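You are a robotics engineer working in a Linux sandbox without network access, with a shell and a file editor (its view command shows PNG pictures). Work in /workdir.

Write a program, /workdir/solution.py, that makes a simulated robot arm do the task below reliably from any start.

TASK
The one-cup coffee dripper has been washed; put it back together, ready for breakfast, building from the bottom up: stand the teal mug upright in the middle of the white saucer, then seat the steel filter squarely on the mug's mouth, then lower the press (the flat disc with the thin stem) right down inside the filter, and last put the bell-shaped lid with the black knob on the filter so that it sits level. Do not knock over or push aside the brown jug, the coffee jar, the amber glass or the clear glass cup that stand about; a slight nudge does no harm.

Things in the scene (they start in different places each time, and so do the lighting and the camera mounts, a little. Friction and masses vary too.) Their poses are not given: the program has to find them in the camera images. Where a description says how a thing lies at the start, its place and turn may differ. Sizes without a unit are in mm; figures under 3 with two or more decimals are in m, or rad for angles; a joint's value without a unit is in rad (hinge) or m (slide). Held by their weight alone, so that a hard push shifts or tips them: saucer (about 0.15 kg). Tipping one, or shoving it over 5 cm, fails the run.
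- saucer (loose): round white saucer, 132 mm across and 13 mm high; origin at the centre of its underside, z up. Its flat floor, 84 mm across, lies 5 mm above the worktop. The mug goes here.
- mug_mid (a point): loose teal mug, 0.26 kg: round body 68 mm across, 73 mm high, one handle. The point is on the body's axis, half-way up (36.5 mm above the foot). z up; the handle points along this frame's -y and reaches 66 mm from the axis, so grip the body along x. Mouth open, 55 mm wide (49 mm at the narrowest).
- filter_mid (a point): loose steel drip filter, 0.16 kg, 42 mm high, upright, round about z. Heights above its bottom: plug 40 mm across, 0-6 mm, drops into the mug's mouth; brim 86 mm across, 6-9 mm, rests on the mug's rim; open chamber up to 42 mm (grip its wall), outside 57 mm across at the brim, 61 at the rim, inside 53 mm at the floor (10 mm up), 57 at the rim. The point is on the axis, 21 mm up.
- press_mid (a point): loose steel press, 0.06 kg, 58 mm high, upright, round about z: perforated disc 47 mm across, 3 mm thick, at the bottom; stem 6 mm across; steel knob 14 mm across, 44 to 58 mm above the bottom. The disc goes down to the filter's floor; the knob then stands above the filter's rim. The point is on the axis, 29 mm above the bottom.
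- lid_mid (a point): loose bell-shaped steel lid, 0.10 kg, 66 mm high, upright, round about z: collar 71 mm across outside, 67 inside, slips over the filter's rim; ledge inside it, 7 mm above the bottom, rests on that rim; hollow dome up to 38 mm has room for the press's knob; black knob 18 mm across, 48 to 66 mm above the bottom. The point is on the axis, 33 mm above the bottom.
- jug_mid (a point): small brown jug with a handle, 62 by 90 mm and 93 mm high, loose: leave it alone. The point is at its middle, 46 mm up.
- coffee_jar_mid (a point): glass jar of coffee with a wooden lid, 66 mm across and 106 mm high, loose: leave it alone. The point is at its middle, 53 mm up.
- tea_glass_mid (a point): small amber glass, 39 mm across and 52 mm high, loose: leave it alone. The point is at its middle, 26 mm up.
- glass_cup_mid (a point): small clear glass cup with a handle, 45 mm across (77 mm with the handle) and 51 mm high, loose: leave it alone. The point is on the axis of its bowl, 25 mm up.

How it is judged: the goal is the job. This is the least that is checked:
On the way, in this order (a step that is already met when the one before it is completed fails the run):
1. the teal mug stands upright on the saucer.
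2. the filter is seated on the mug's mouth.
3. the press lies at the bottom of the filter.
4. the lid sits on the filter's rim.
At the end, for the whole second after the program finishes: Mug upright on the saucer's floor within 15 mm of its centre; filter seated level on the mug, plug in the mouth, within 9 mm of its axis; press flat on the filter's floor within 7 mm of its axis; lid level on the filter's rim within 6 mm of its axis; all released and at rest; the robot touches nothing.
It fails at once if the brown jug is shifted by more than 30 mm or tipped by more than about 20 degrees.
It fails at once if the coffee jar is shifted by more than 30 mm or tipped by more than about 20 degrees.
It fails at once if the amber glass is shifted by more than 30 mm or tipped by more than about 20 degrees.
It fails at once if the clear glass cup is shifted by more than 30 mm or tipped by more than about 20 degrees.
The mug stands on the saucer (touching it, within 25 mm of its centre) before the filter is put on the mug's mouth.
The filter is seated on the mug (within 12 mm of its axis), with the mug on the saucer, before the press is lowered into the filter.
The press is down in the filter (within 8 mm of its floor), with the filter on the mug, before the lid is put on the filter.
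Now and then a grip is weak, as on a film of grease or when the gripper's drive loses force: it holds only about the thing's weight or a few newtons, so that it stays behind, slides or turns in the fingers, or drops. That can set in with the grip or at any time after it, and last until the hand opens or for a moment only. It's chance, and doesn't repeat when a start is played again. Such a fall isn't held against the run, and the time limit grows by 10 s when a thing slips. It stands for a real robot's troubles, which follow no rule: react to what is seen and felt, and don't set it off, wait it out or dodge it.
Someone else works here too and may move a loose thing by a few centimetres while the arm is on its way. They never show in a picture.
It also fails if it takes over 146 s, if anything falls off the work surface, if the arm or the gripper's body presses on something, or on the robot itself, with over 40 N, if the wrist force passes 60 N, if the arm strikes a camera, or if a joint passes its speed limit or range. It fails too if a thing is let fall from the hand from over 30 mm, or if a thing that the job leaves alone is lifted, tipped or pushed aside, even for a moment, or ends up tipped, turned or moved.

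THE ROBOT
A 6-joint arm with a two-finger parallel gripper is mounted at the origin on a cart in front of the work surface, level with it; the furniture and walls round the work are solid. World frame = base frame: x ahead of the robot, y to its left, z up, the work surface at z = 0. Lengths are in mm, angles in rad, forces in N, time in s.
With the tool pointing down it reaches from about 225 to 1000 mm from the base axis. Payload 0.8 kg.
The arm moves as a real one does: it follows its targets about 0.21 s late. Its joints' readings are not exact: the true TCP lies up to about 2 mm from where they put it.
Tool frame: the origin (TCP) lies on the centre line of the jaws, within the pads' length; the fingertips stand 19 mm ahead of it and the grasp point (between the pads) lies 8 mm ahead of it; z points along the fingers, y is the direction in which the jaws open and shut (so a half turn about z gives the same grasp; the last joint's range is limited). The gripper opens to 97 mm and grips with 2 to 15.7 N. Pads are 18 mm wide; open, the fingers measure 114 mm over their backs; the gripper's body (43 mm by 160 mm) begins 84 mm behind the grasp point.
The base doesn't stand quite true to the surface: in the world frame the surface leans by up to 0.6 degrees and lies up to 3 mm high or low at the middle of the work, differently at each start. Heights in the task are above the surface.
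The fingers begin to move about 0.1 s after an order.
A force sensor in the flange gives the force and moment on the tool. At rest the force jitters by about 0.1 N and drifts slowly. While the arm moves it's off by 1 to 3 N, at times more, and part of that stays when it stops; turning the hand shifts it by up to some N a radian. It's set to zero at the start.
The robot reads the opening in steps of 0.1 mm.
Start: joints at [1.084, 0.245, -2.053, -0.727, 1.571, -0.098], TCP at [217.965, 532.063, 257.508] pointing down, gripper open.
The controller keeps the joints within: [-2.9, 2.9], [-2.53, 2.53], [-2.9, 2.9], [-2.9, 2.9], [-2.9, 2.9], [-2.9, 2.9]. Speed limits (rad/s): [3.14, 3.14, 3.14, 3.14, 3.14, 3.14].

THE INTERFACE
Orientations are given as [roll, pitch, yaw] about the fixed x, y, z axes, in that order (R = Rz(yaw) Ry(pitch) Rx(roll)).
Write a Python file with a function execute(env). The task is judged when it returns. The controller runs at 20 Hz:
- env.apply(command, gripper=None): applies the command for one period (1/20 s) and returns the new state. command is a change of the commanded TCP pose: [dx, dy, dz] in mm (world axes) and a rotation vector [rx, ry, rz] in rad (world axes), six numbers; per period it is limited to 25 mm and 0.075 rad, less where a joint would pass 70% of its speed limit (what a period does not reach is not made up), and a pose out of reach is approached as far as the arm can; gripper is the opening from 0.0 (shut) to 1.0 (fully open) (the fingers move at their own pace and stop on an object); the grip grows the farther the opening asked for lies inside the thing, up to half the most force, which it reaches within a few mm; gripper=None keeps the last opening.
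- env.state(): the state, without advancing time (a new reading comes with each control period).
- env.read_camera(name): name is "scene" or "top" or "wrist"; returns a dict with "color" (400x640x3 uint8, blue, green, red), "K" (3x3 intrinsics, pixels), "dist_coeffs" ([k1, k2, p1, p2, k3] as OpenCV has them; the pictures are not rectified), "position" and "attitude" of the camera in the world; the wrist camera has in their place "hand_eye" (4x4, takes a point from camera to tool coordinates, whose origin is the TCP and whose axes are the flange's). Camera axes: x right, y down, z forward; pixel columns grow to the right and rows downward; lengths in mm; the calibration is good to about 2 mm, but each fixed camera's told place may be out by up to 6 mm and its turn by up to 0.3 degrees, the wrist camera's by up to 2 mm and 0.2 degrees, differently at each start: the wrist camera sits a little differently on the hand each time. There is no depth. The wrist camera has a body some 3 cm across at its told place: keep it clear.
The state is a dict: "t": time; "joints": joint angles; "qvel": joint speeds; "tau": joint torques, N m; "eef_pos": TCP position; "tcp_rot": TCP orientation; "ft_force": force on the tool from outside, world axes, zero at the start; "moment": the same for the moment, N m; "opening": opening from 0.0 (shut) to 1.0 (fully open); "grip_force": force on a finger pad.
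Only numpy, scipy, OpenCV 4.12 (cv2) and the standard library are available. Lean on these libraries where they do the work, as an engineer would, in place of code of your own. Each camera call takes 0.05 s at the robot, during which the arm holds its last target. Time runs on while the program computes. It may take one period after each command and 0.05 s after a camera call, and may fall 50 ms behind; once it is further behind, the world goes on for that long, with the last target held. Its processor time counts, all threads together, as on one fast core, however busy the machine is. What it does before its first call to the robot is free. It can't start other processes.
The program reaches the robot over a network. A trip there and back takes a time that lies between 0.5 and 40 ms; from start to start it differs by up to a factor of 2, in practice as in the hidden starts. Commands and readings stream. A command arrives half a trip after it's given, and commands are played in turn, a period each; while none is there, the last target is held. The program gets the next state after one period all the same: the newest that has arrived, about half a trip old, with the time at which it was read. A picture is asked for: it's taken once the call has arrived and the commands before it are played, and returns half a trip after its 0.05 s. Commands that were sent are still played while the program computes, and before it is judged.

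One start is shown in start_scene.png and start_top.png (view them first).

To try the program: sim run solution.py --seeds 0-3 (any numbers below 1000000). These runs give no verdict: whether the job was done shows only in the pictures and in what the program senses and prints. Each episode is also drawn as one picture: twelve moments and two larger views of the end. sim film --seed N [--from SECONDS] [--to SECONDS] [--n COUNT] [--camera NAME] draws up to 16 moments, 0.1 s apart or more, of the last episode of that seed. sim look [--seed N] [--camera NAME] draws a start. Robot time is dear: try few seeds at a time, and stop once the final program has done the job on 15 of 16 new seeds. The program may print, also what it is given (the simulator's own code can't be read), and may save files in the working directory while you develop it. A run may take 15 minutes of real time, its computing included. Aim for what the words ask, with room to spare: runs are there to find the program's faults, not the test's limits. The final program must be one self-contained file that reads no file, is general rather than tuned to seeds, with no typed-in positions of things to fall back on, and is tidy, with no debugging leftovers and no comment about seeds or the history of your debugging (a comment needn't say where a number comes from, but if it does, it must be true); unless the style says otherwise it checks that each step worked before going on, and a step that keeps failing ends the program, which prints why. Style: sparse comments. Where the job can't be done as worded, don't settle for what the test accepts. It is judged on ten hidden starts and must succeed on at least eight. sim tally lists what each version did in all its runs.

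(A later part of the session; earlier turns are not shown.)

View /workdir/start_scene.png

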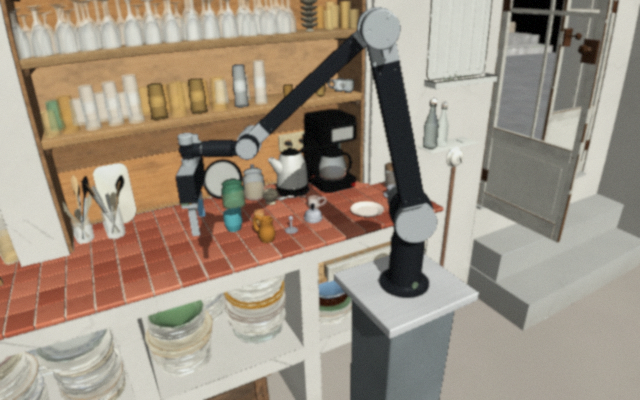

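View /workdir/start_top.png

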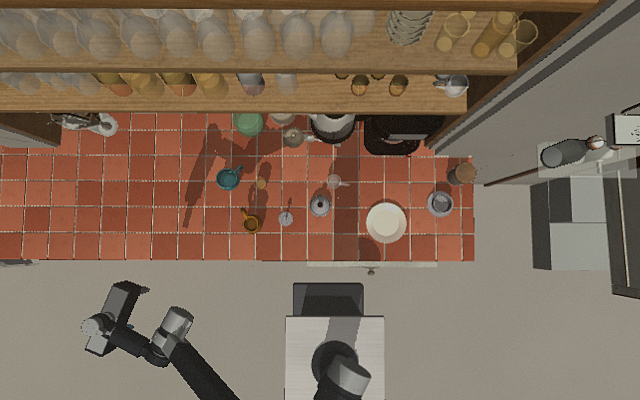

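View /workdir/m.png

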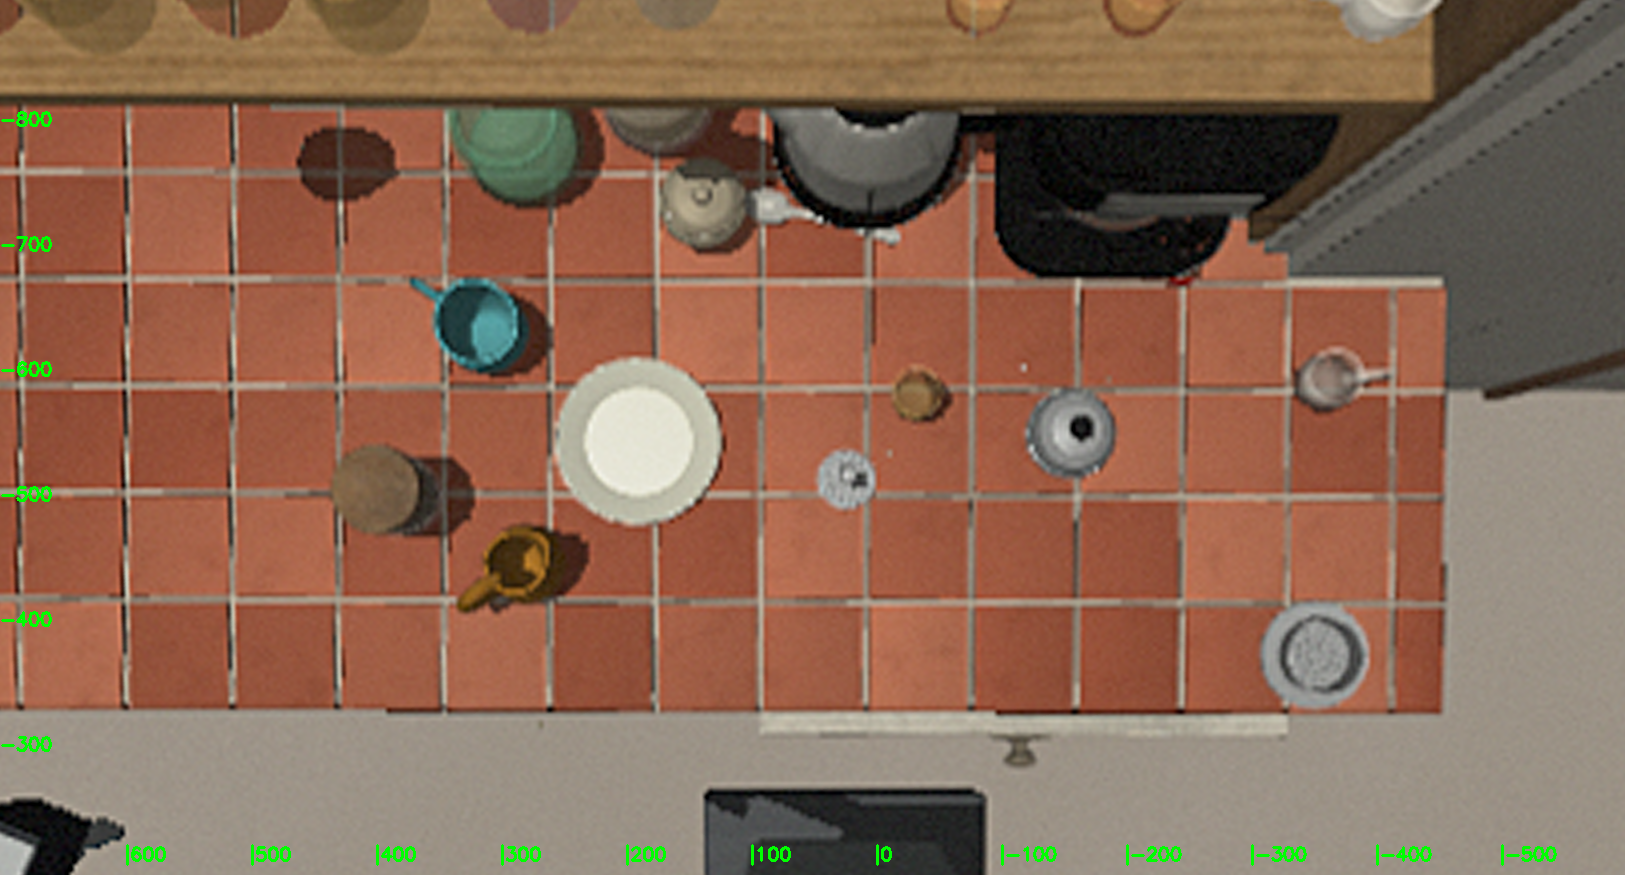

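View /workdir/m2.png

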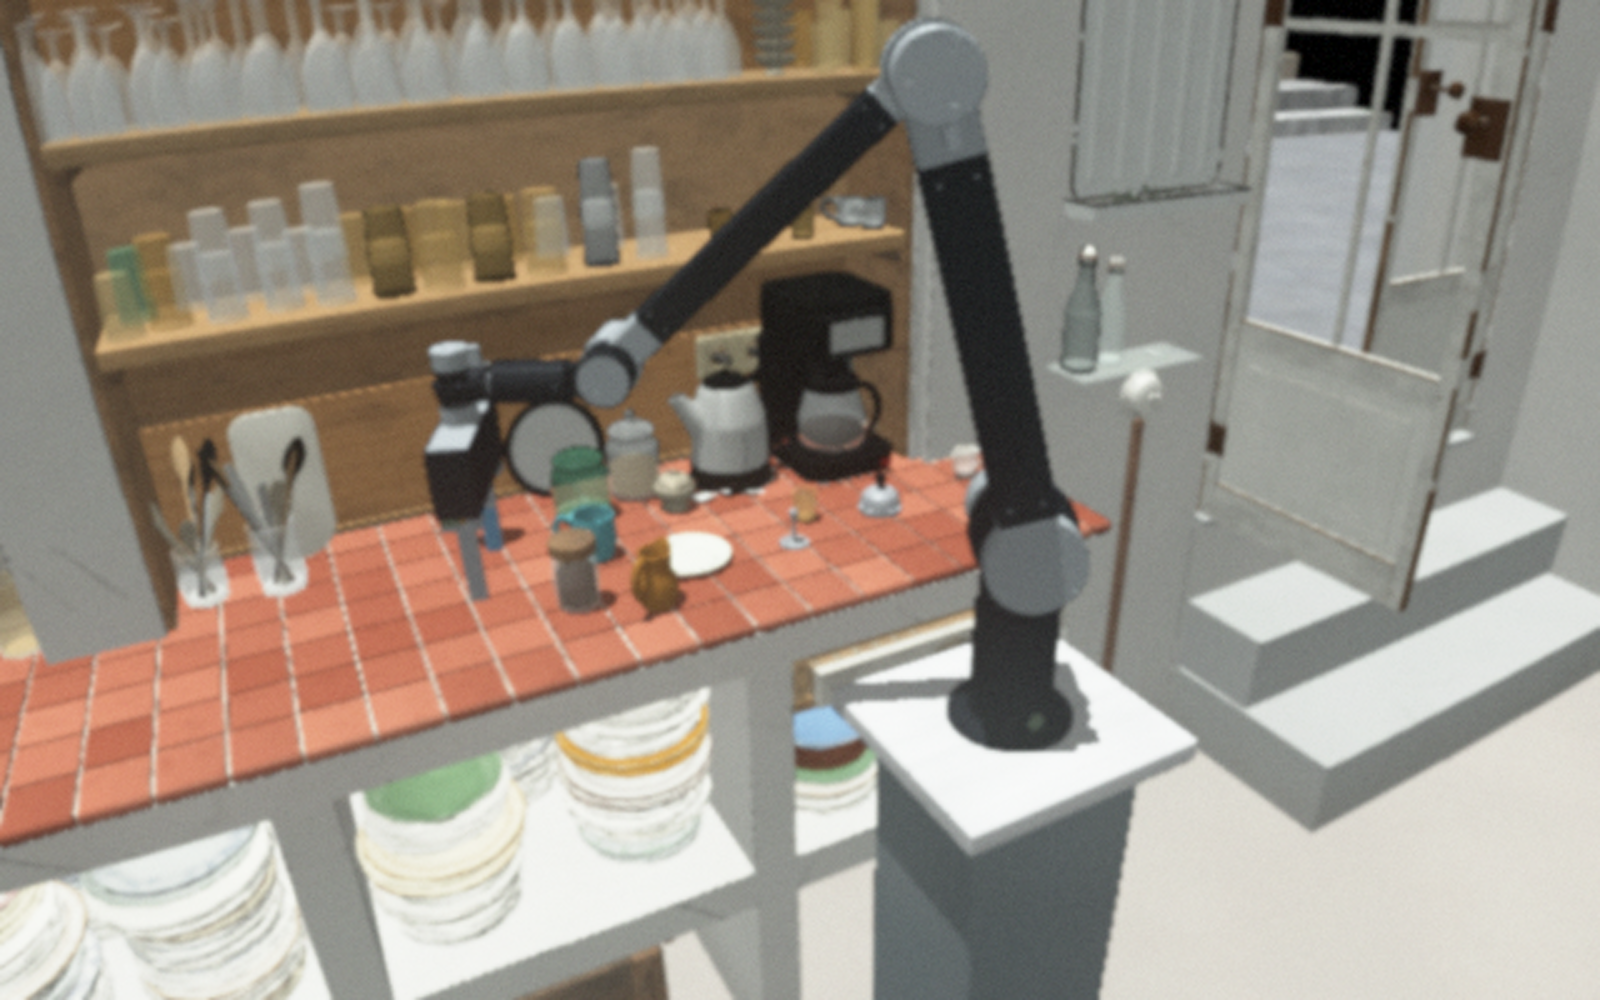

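```bash
cd /workdir; cat > g2.py <<'E'
import pickle,cv2,numpy as np
from scipy.spatial.transform import Rotation as Ro
o=pickle.load(open('d/p0.pkl','rb'))
def ray(c,uv):
    c=o[c];n=cv2.undistortPoints(np.array([[uv]],'f8'),c['K'],c['dist_coeffs'])[0,0]
    d=Ro.from_euler('xyz',c['attitude']).as_matrix()@[*n,1];return c['position'],d
def tri(g,s):
    p=o['top']['position'];d=np.array([900-.8*g[1],700-.8*g[0],0])-p
    q,e=ray('scene',np.array(s)/2.5);t=np.linalg.lstsq(np.c_[d,-e],q-p,rcond=None)[0];print((p+t[0]*d).round(),(q+t[1]*e).round())
tri((1435,100),(905,230)); tri((1105,197),(830,322)); tri((1262,197),(885,314))
E
python3 g2.py
cat > p1.py <<'E'
import numpy as np, pickle, cv2
from scipy.spatial.transform import Rotation as Ro
np.set_printoptions(precision=3,suppress=True,linewidth=200)
def Rd(y): return Ro.from_euler('xyz',[np.pi,0,y])
def execute(env):
    s=env.state(); st={'p':s['eef_pos'].copy(),'y':s['tcp_rot'][2]}; out=[]; log=[]
    def mv(p,y,g=None,v=300):
        p=np.array(p,float);d=p-st['p'];dy=y-st['y'];n=int(max(np.linalg.norm(d)/v*1.5,abs(dy)/.9*1.5,.4)*20)
        u=np.linspace(0,1,n+1);u=np.diff(3*u*u-2*u**3)
        for k in u: log.append(env.apply([*(d*k),0,0,dy*k],g))
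        st['p']=p;st['y']=y
        for i in range(12): log.append(env.apply([0]*6,g))
        s=env.state();print(round(s['t'],2),p,s['eef_pos']-p,s['tcp_rot'],s['joints'],s['ft_force'])
    def snap(n):
        out.append((n,env.state(),env.read_camera('wrist')))
    mv([420,400,220],1.57);snap('s0')
    for n,x,y,z,yaw in [('mug',620,305,130,2.9),('saucer',541,190,130,2.9),('press',511,25,90,2.5),('lid',546,-155,100,2.3),('filter',372,-349,80,1.57)]:
        mv([x-65*np.cos(yaw)-(15 if n=='mug' else 0),y-65*np.sin(yaw),z+ (0 if n!='x' else 0)],yaw) if n!='mug' else (mv([500,305,180],yaw),mv([x,y,z],yaw))
        snap(n)
        mv([x,y,z],yaw);snap(n+'_over')
    pickle.dump((out,log),open('d/p1.pkl','wb'))
    ims=[o[2]['color'] for o in out];ims+=[ims[0]*0]*(-len(ims)%3)
    cv2.imwrite('m.png',np.vstack([np.hstack(ims[i:i+3]) for i in range(0,len(ims),3)]))
E
sim run p1.py --seeds 0
```

View /workdir/m.png

```text
[ 704. -300.  405.] [ 701. -305.  407.]
[ 678. -135.  281.] [ 673. -145.  281.]
[ 679. -236.  277.] [ 672. -249.  279.]
seed 0: ran (19.53 s)
  peaks (forces smoothed over 0.04 s; joint_speed as a share of its limit): {'wrist_N': 1.06, 'joint_speed': 0.33}
  printed:
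    1.8 [420. 400. 220.] [-0.264  0.594  0.996] [ 3.141 -0.     1.57 ] [ 0.665  0.313 -2.078 -0.821  1.571 -0.906] [-3.03   0.492 -0.497]
    4.65 [500. 305. 180.] [0.469 0.609 1.052] [3.141 0.001 2.9  ] [ 0.452  0.394 -2.097 -0.921  1.571 -2.448] [-9.47  -7.107 -0.162]
    5.9 [620. 305. 130.] [-0.216  0.509  1.118] [3.141 0.    2.9  ] [ 0.376  0.624 -1.846 -0.9    1.571 -2.524] [-9.501 -7.32  -0.118]
    6.96 [620. 305. 130.] [0.212 0.404 0.761] [ 3.142 -0.     2.9  ] [ 0.376  0.626 -1.845 -0.9    1.571 -2.524] [-9.479 -6.926 -0.498]
    8.26 [604.112 174.449 130.   ] [0.266 0.954 0.643] [-3.142 -0.     2.901] [ 0.193  0.546 -2.014 -0.99   1.571 -2.708] [-9.011 -6.99   0.126]
    9.32 [541. 190. 130.] [0.604 0.145 0.681] [3.142 0.    2.9  ] [ 0.239  0.479 -2.158 -1.067  1.571 -2.661] [-9.357 -7.41   0.151]
    10.97 [563.074 -13.901  90.   ] [-0.292  0.956  0.776] [-3.141 -0.     2.501] [-0.124  0.557 -2.2   -1.186  1.571 -2.624] [-8.876 -3.698 -0.025]
    12.02 [511.  25.  90.] [0.683 0.086 0.665] [3.142 0.    2.5  ] [-0.061  0.512 -2.328 -1.269  1.571 -2.561] [-8.057 -4.598 -0.749]
    13.88 [ 589.308 -203.471  100.   ] [0.125 0.847 0.831] [ 3.142 -0.     2.3  ] [-0.422  0.597 -2.041 -1.067  1.571 -2.722] [-7.952 -2.554  0.059]
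    14.93 [ 546. -155.  100.] [ 0.558 -0.104  0.576] [-3.142 -0.     2.3  ] [-0.376  0.539 -2.185 -1.153  1.571 -2.676] [-7.47  -3.349 -0.474]
    17.13 [ 371.948 -414.      80.   ] [0.37  0.775 0.83 ] [3.142 0.    1.571] [-0.939  0.574 -2.22  -1.223  1.571 -2.51 ] [-2.947  0.163  0.492]
    18.18 [ 372. -349.   80.] [ 0.25  -0.054  0.667] [-3.142 -0.     1.57 ] [-0.864  0.537 -2.336 -1.302  1.571 -2.434] [-2.787 -0.085 -0.206]
seed 0 drawn, picture: /workdir/pics/film_2_0.png
1 run
```

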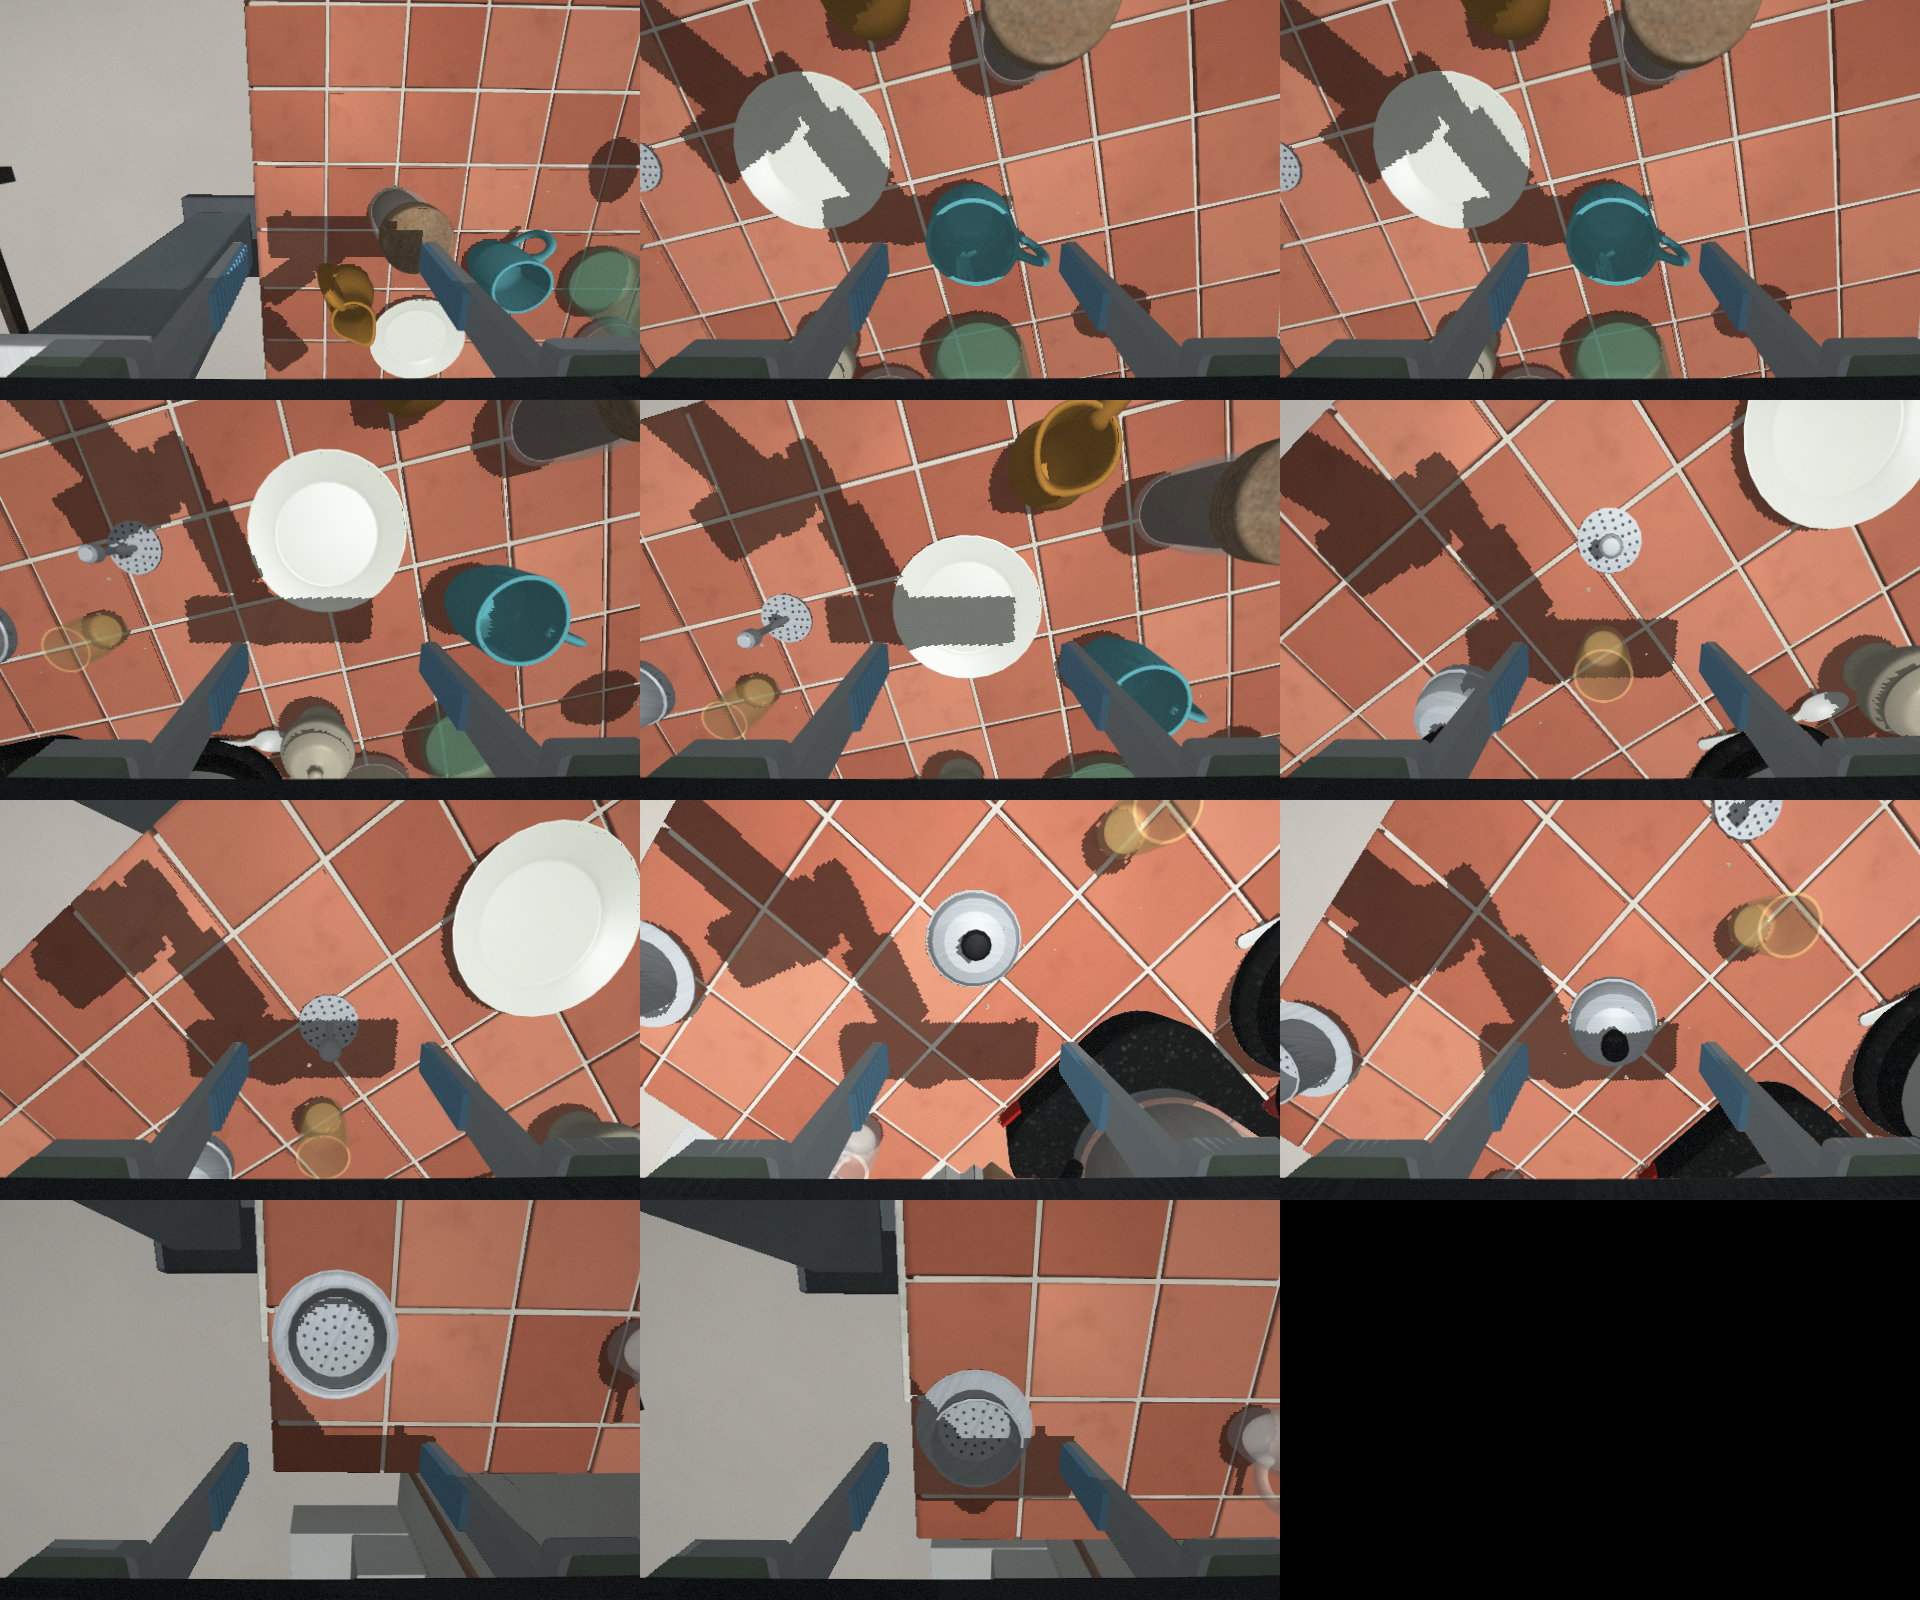

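```bash
cd /workdir; python3 -c "
import pickle,cv2,numpy as np
out,log=pickle.load(open('d/p1.pkl','rb'))
L=[(0,510,272),(1,340,235),(3,510,215),(5,330,140),(6,330,230),(7,333,138),(8,333,222),(9,335,135),(10,335,228),(3,120,150),(3,326,130),(4,220,280)]
c=[cv2.resize(out[i][2]['color'][v-80:v+80,u-80:u+80],None,fx=3,fy=3,interpolation=cv2.INTER_CUBIC) for i,u,v in L]
cv2.imwrite('m.png',np.vstack([np.hstack(c[i:i+4]) for i in (0,4,8)]))
for s in log[20:60]: print(round(s['t'],2),s['eef_pos'].round(1),s['ft_force'].round(2))
"
```

View /workdir/m.png

View /workdir/pics/film_2_0.png

```text
1.05 [375.5 432.3 234.5] [-2.44  0.41 -0.04]
1.1 [384.3 425.2 231.7] [-2.45  0.24 -0.55]
1.15 [392.1 418.7 229.1] [-2.03  0.04 -0.25]
1.2 [398.9 413.3 227. ] [-1.77  1.   -0.93]
1.25 [404.8 409.1 225.7] [-3.17 -0.22  0.06]
1.3 [409.3 406.1 224.9] [-3.98 -0.16 -0.18]
1.35 [412.6 404.  224.3] [-3.36  0.1  -0.86]
1.4 [414.9 402.7 223.8] [-3.02  1.4  -0.91]
1.45 [416.5 401.9 223.2] [-3.12 -0.1  -0.12]
1.5 [417.6 401.4 222.7] [-3.19  0.72 -0.29]
1.55 [418.3 401.1 222.2] [-3.4   0.3  -0.08]
1.6 [418.8 400.9 221.8] [-3.42  0.87 -0.33]
1.65 [419.1 400.8 221.5] [-2.81  0.79 -0.1 ]
1.7 [419.4 400.7 221.3] [-3.21  0.37 -0.39]
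1.75 [419.6 400.7 221.1] [-2.77  0.69 -0.73]
1.8 [419.7 400.6 221. ] [-3.03  0.49 -0.5 ]
1.9 [419.9 400.5 220.9] [-2.82  0.62 -0.48]
1.95 [420.  400.5 220.8] [-2.6   0.64 -0.43]
2.0 [420.1 400.4 220.8] [-2.95  0.46 -0.41]
2.05 [420.3 400.3 220.7] [-2.75  0.53 -0.71]
2.1 [420.7 400.  220.7] [-3.62  0.43 -0.45]
2.15 [421.2 399.6 220.6] [-3.83  0.96 -1.02]
2.2 [422.  399.  220.5] [-4.35  0.48 -0.16]
2.25 [423.  398.2 220.3] [-3.99  0.34  0.29]
2.3 [424.3 397.2 220.1] [-4.28  1.25  0.2 ]
2.35 [425.7 396.1 219.8] [-3.76 -0.16 -0.82]
2.4 [427.4 394.7 219.5] [-4.29  0.35 -0.87]
2.45 [429.3 393.3 219.2] [-4.52  0.86 -0.35]
2.5 [431.3 391.6 218.8] [-4.84 -0.18 -0.75]
2.55 [433.6 389.8 218.3] [-4.72 -0.14 -0.21]
2.6 [436.  387.8 217.8] [-5.31 -0.78 -0.49]
2.65 [438.5 385.7 217.3] [-4.81 -0.35 -0.26]
2.7 [441.  383.3 216.5] [-5.63  0.24 -1.09]
2.75 [443.3 380.6 215.4] [-5.38  0.17 -0.84]
2.8 [445.6 377.7 214.1] [-5.18 -0.97 -1.14]
2.85 [448.1 374.8 212.8] [-6.02 -1.95  0.33]
2.9 [450.6 371.8 211.6] [-5.82 -1.68  0.24]
2.95 [453.2 368.7 210.3] [-6.26 -1.1   0.7 ]
3.0 [455.8 365.5 208.9] [-7.5  -3.09  0.12]
3.05 [458.5 362.4 207.6] [-6.79 -2.66  0.44]
```

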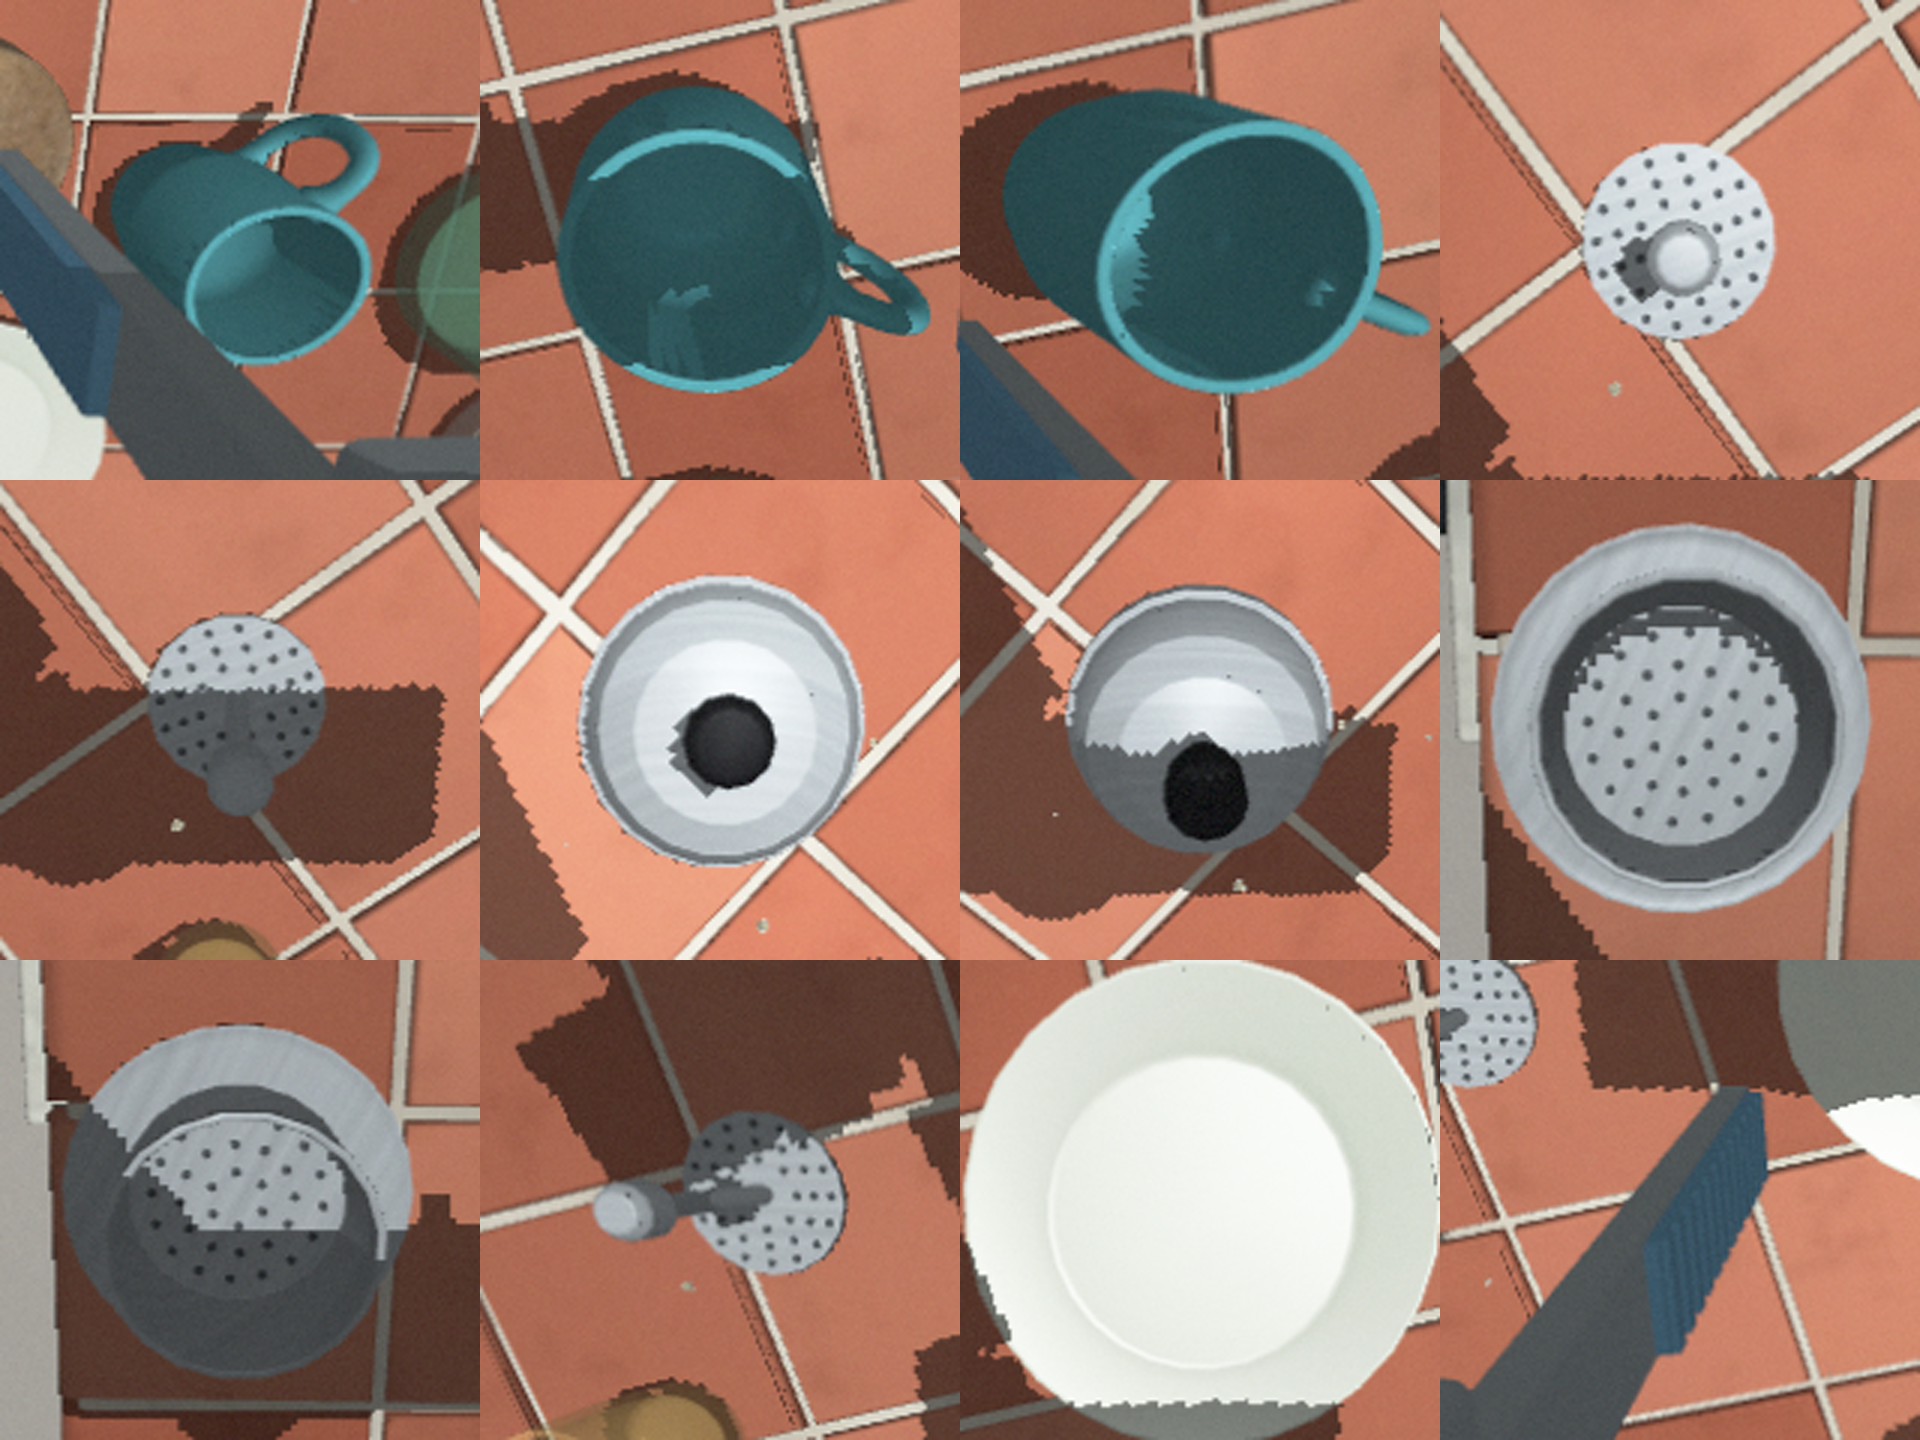

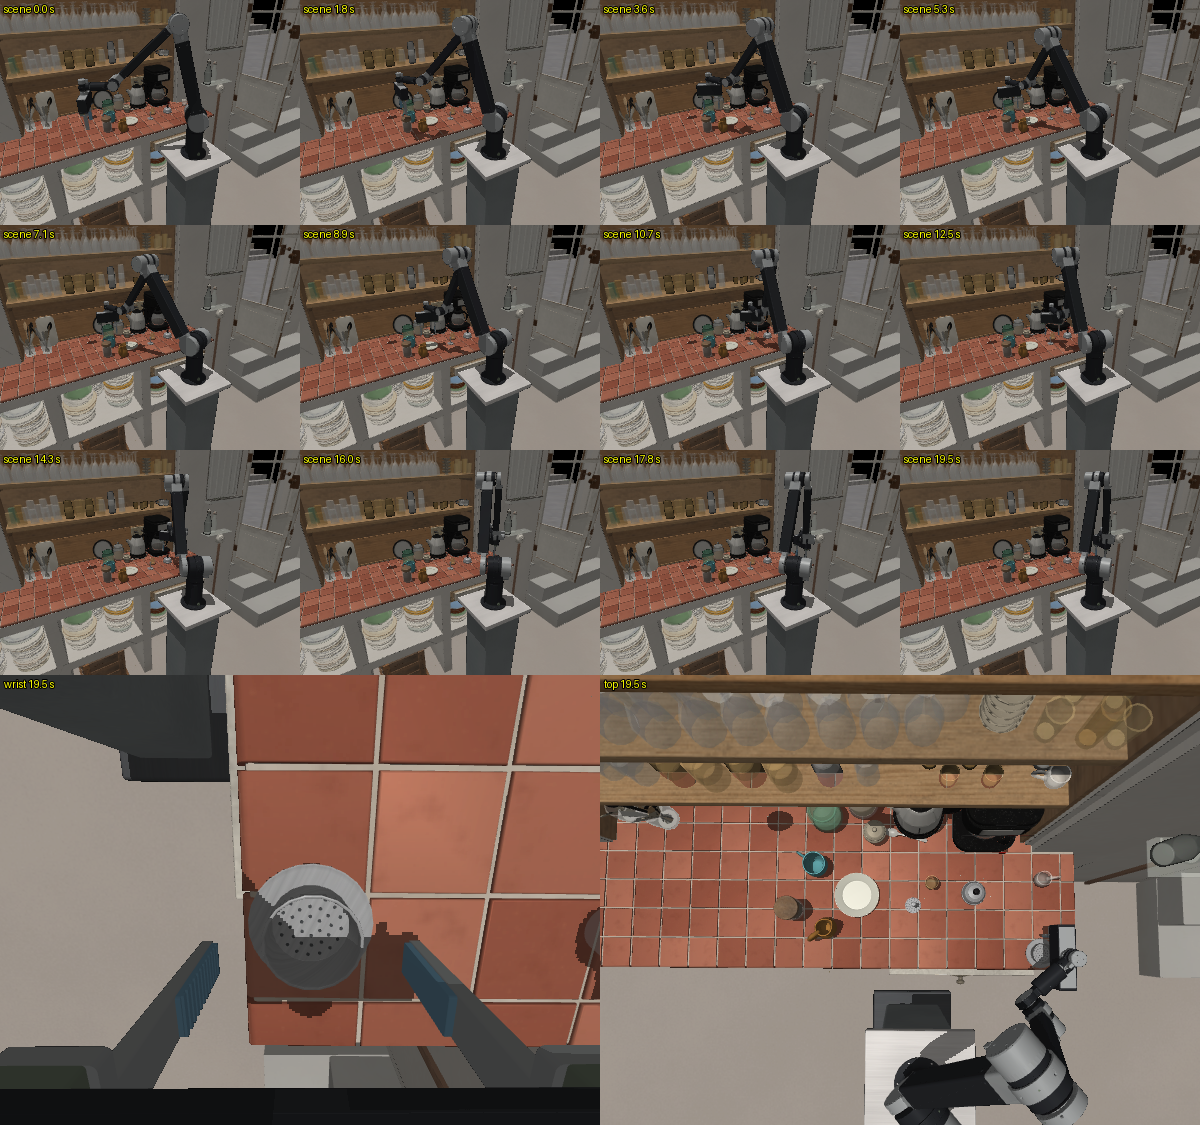

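```bash
cd /workdir; cat > p2.py <<'E'
import pickle,glob
def execute(env):
    o={c:env.read_camera(c) for c in ('top','wrist','scene')};o['s']=env.state()
    pickle.dump(o,open('d/top_%02d_%d.pkl'%(len(glob.glob('d/top_*')),abs(o['top']['position'][0]*1e4)),'wb'))
E
sim run p2.py --seeds 0-29 | tail -3; ls d
cat > g.py <<'E'
import pickle,cv2,numpy as np,glob
from scipy.spatial.transform import Rotation as Ro
ims=[]
for f in sorted(glob.glob('d/top_*')):
    c=pickle.load(open(f,'rb'))['top'];R=Ro.from_euler('xyz',c['attitude']).as_matrix()
    xs=np.arange(750,300,-1.6);ys=np.arange(540,-480,-1.6)
    X,Y=np.meshgrid(xs,ys,indexing='ij');P=np.stack([X,Y,0*X],-1).reshape(-1,3)
    q=(P-c['position'])@R; n=q[:,:2]/q[:,2:]; n*=1+c['dist_coeffs'][0]*(n**2).sum(1,keepdims=True)
    uv=(n*c['K'][0,0]+c['K'][:2,2]).reshape(*X.shape,2).astype('f4')
    im=cv2.remap(c['color'],uv,None,cv2.INTER_CUBIC);im[50,::6]=(0,255,0);im[265,::6]=(0,255,0);cv2.putText(im,f[6:8],(0,20),0,.7,(0,255,0),2);ims.append(im)
for k in (0,1): cv2.imwrite(f'm{k}.png',np.vstack([np.hstack(ims[i:i+3]) for i in range(15*k,15*k+15,3)]))
E
python3 g.py
```

View /workdir/m0.png

View /workdir/m1.png

```text
seed 29: ran (1.46 s)
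  peaks (forces smoothed over 0.04 s; joint_speed as a share of its limit): {'wrist_N': 0.02, 'joint_speed': 0.0}
30 run
p0.pkl
p1.pkl
top_00_4271951.pkl
top_01_4105452.pkl
top_02_4380749.pkl
top_03_4144404.pkl
top_04_4369559.pkl
top_05_4036027.pkl
top_06_4210921.pkl
top_07_4216481.pkl
top_08_4070445.pkl
top_09_4103112.pkl
top_10_4254787.pkl
top_11_3989460.pkl
top_12_3987397.pkl
top_13_4350966.pkl
top_14_3967735.pkl
top_15_4044014.pkl
top_16_4029392.pkl
top_17_4209831.pkl
top_18_3862660.pkl
top_19_4004475.pkl
top_20_4250881.pkl
top_21_4384386.pkl
top_22_4350084.pkl
top_23_4053305.pkl
top_24_4168574.pkl
top_25_4193883.pkl
top_26_4081348.pkl
top_27_4063375.pkl
top_28_4260476.pkl
top_29_3908505.pkl
```

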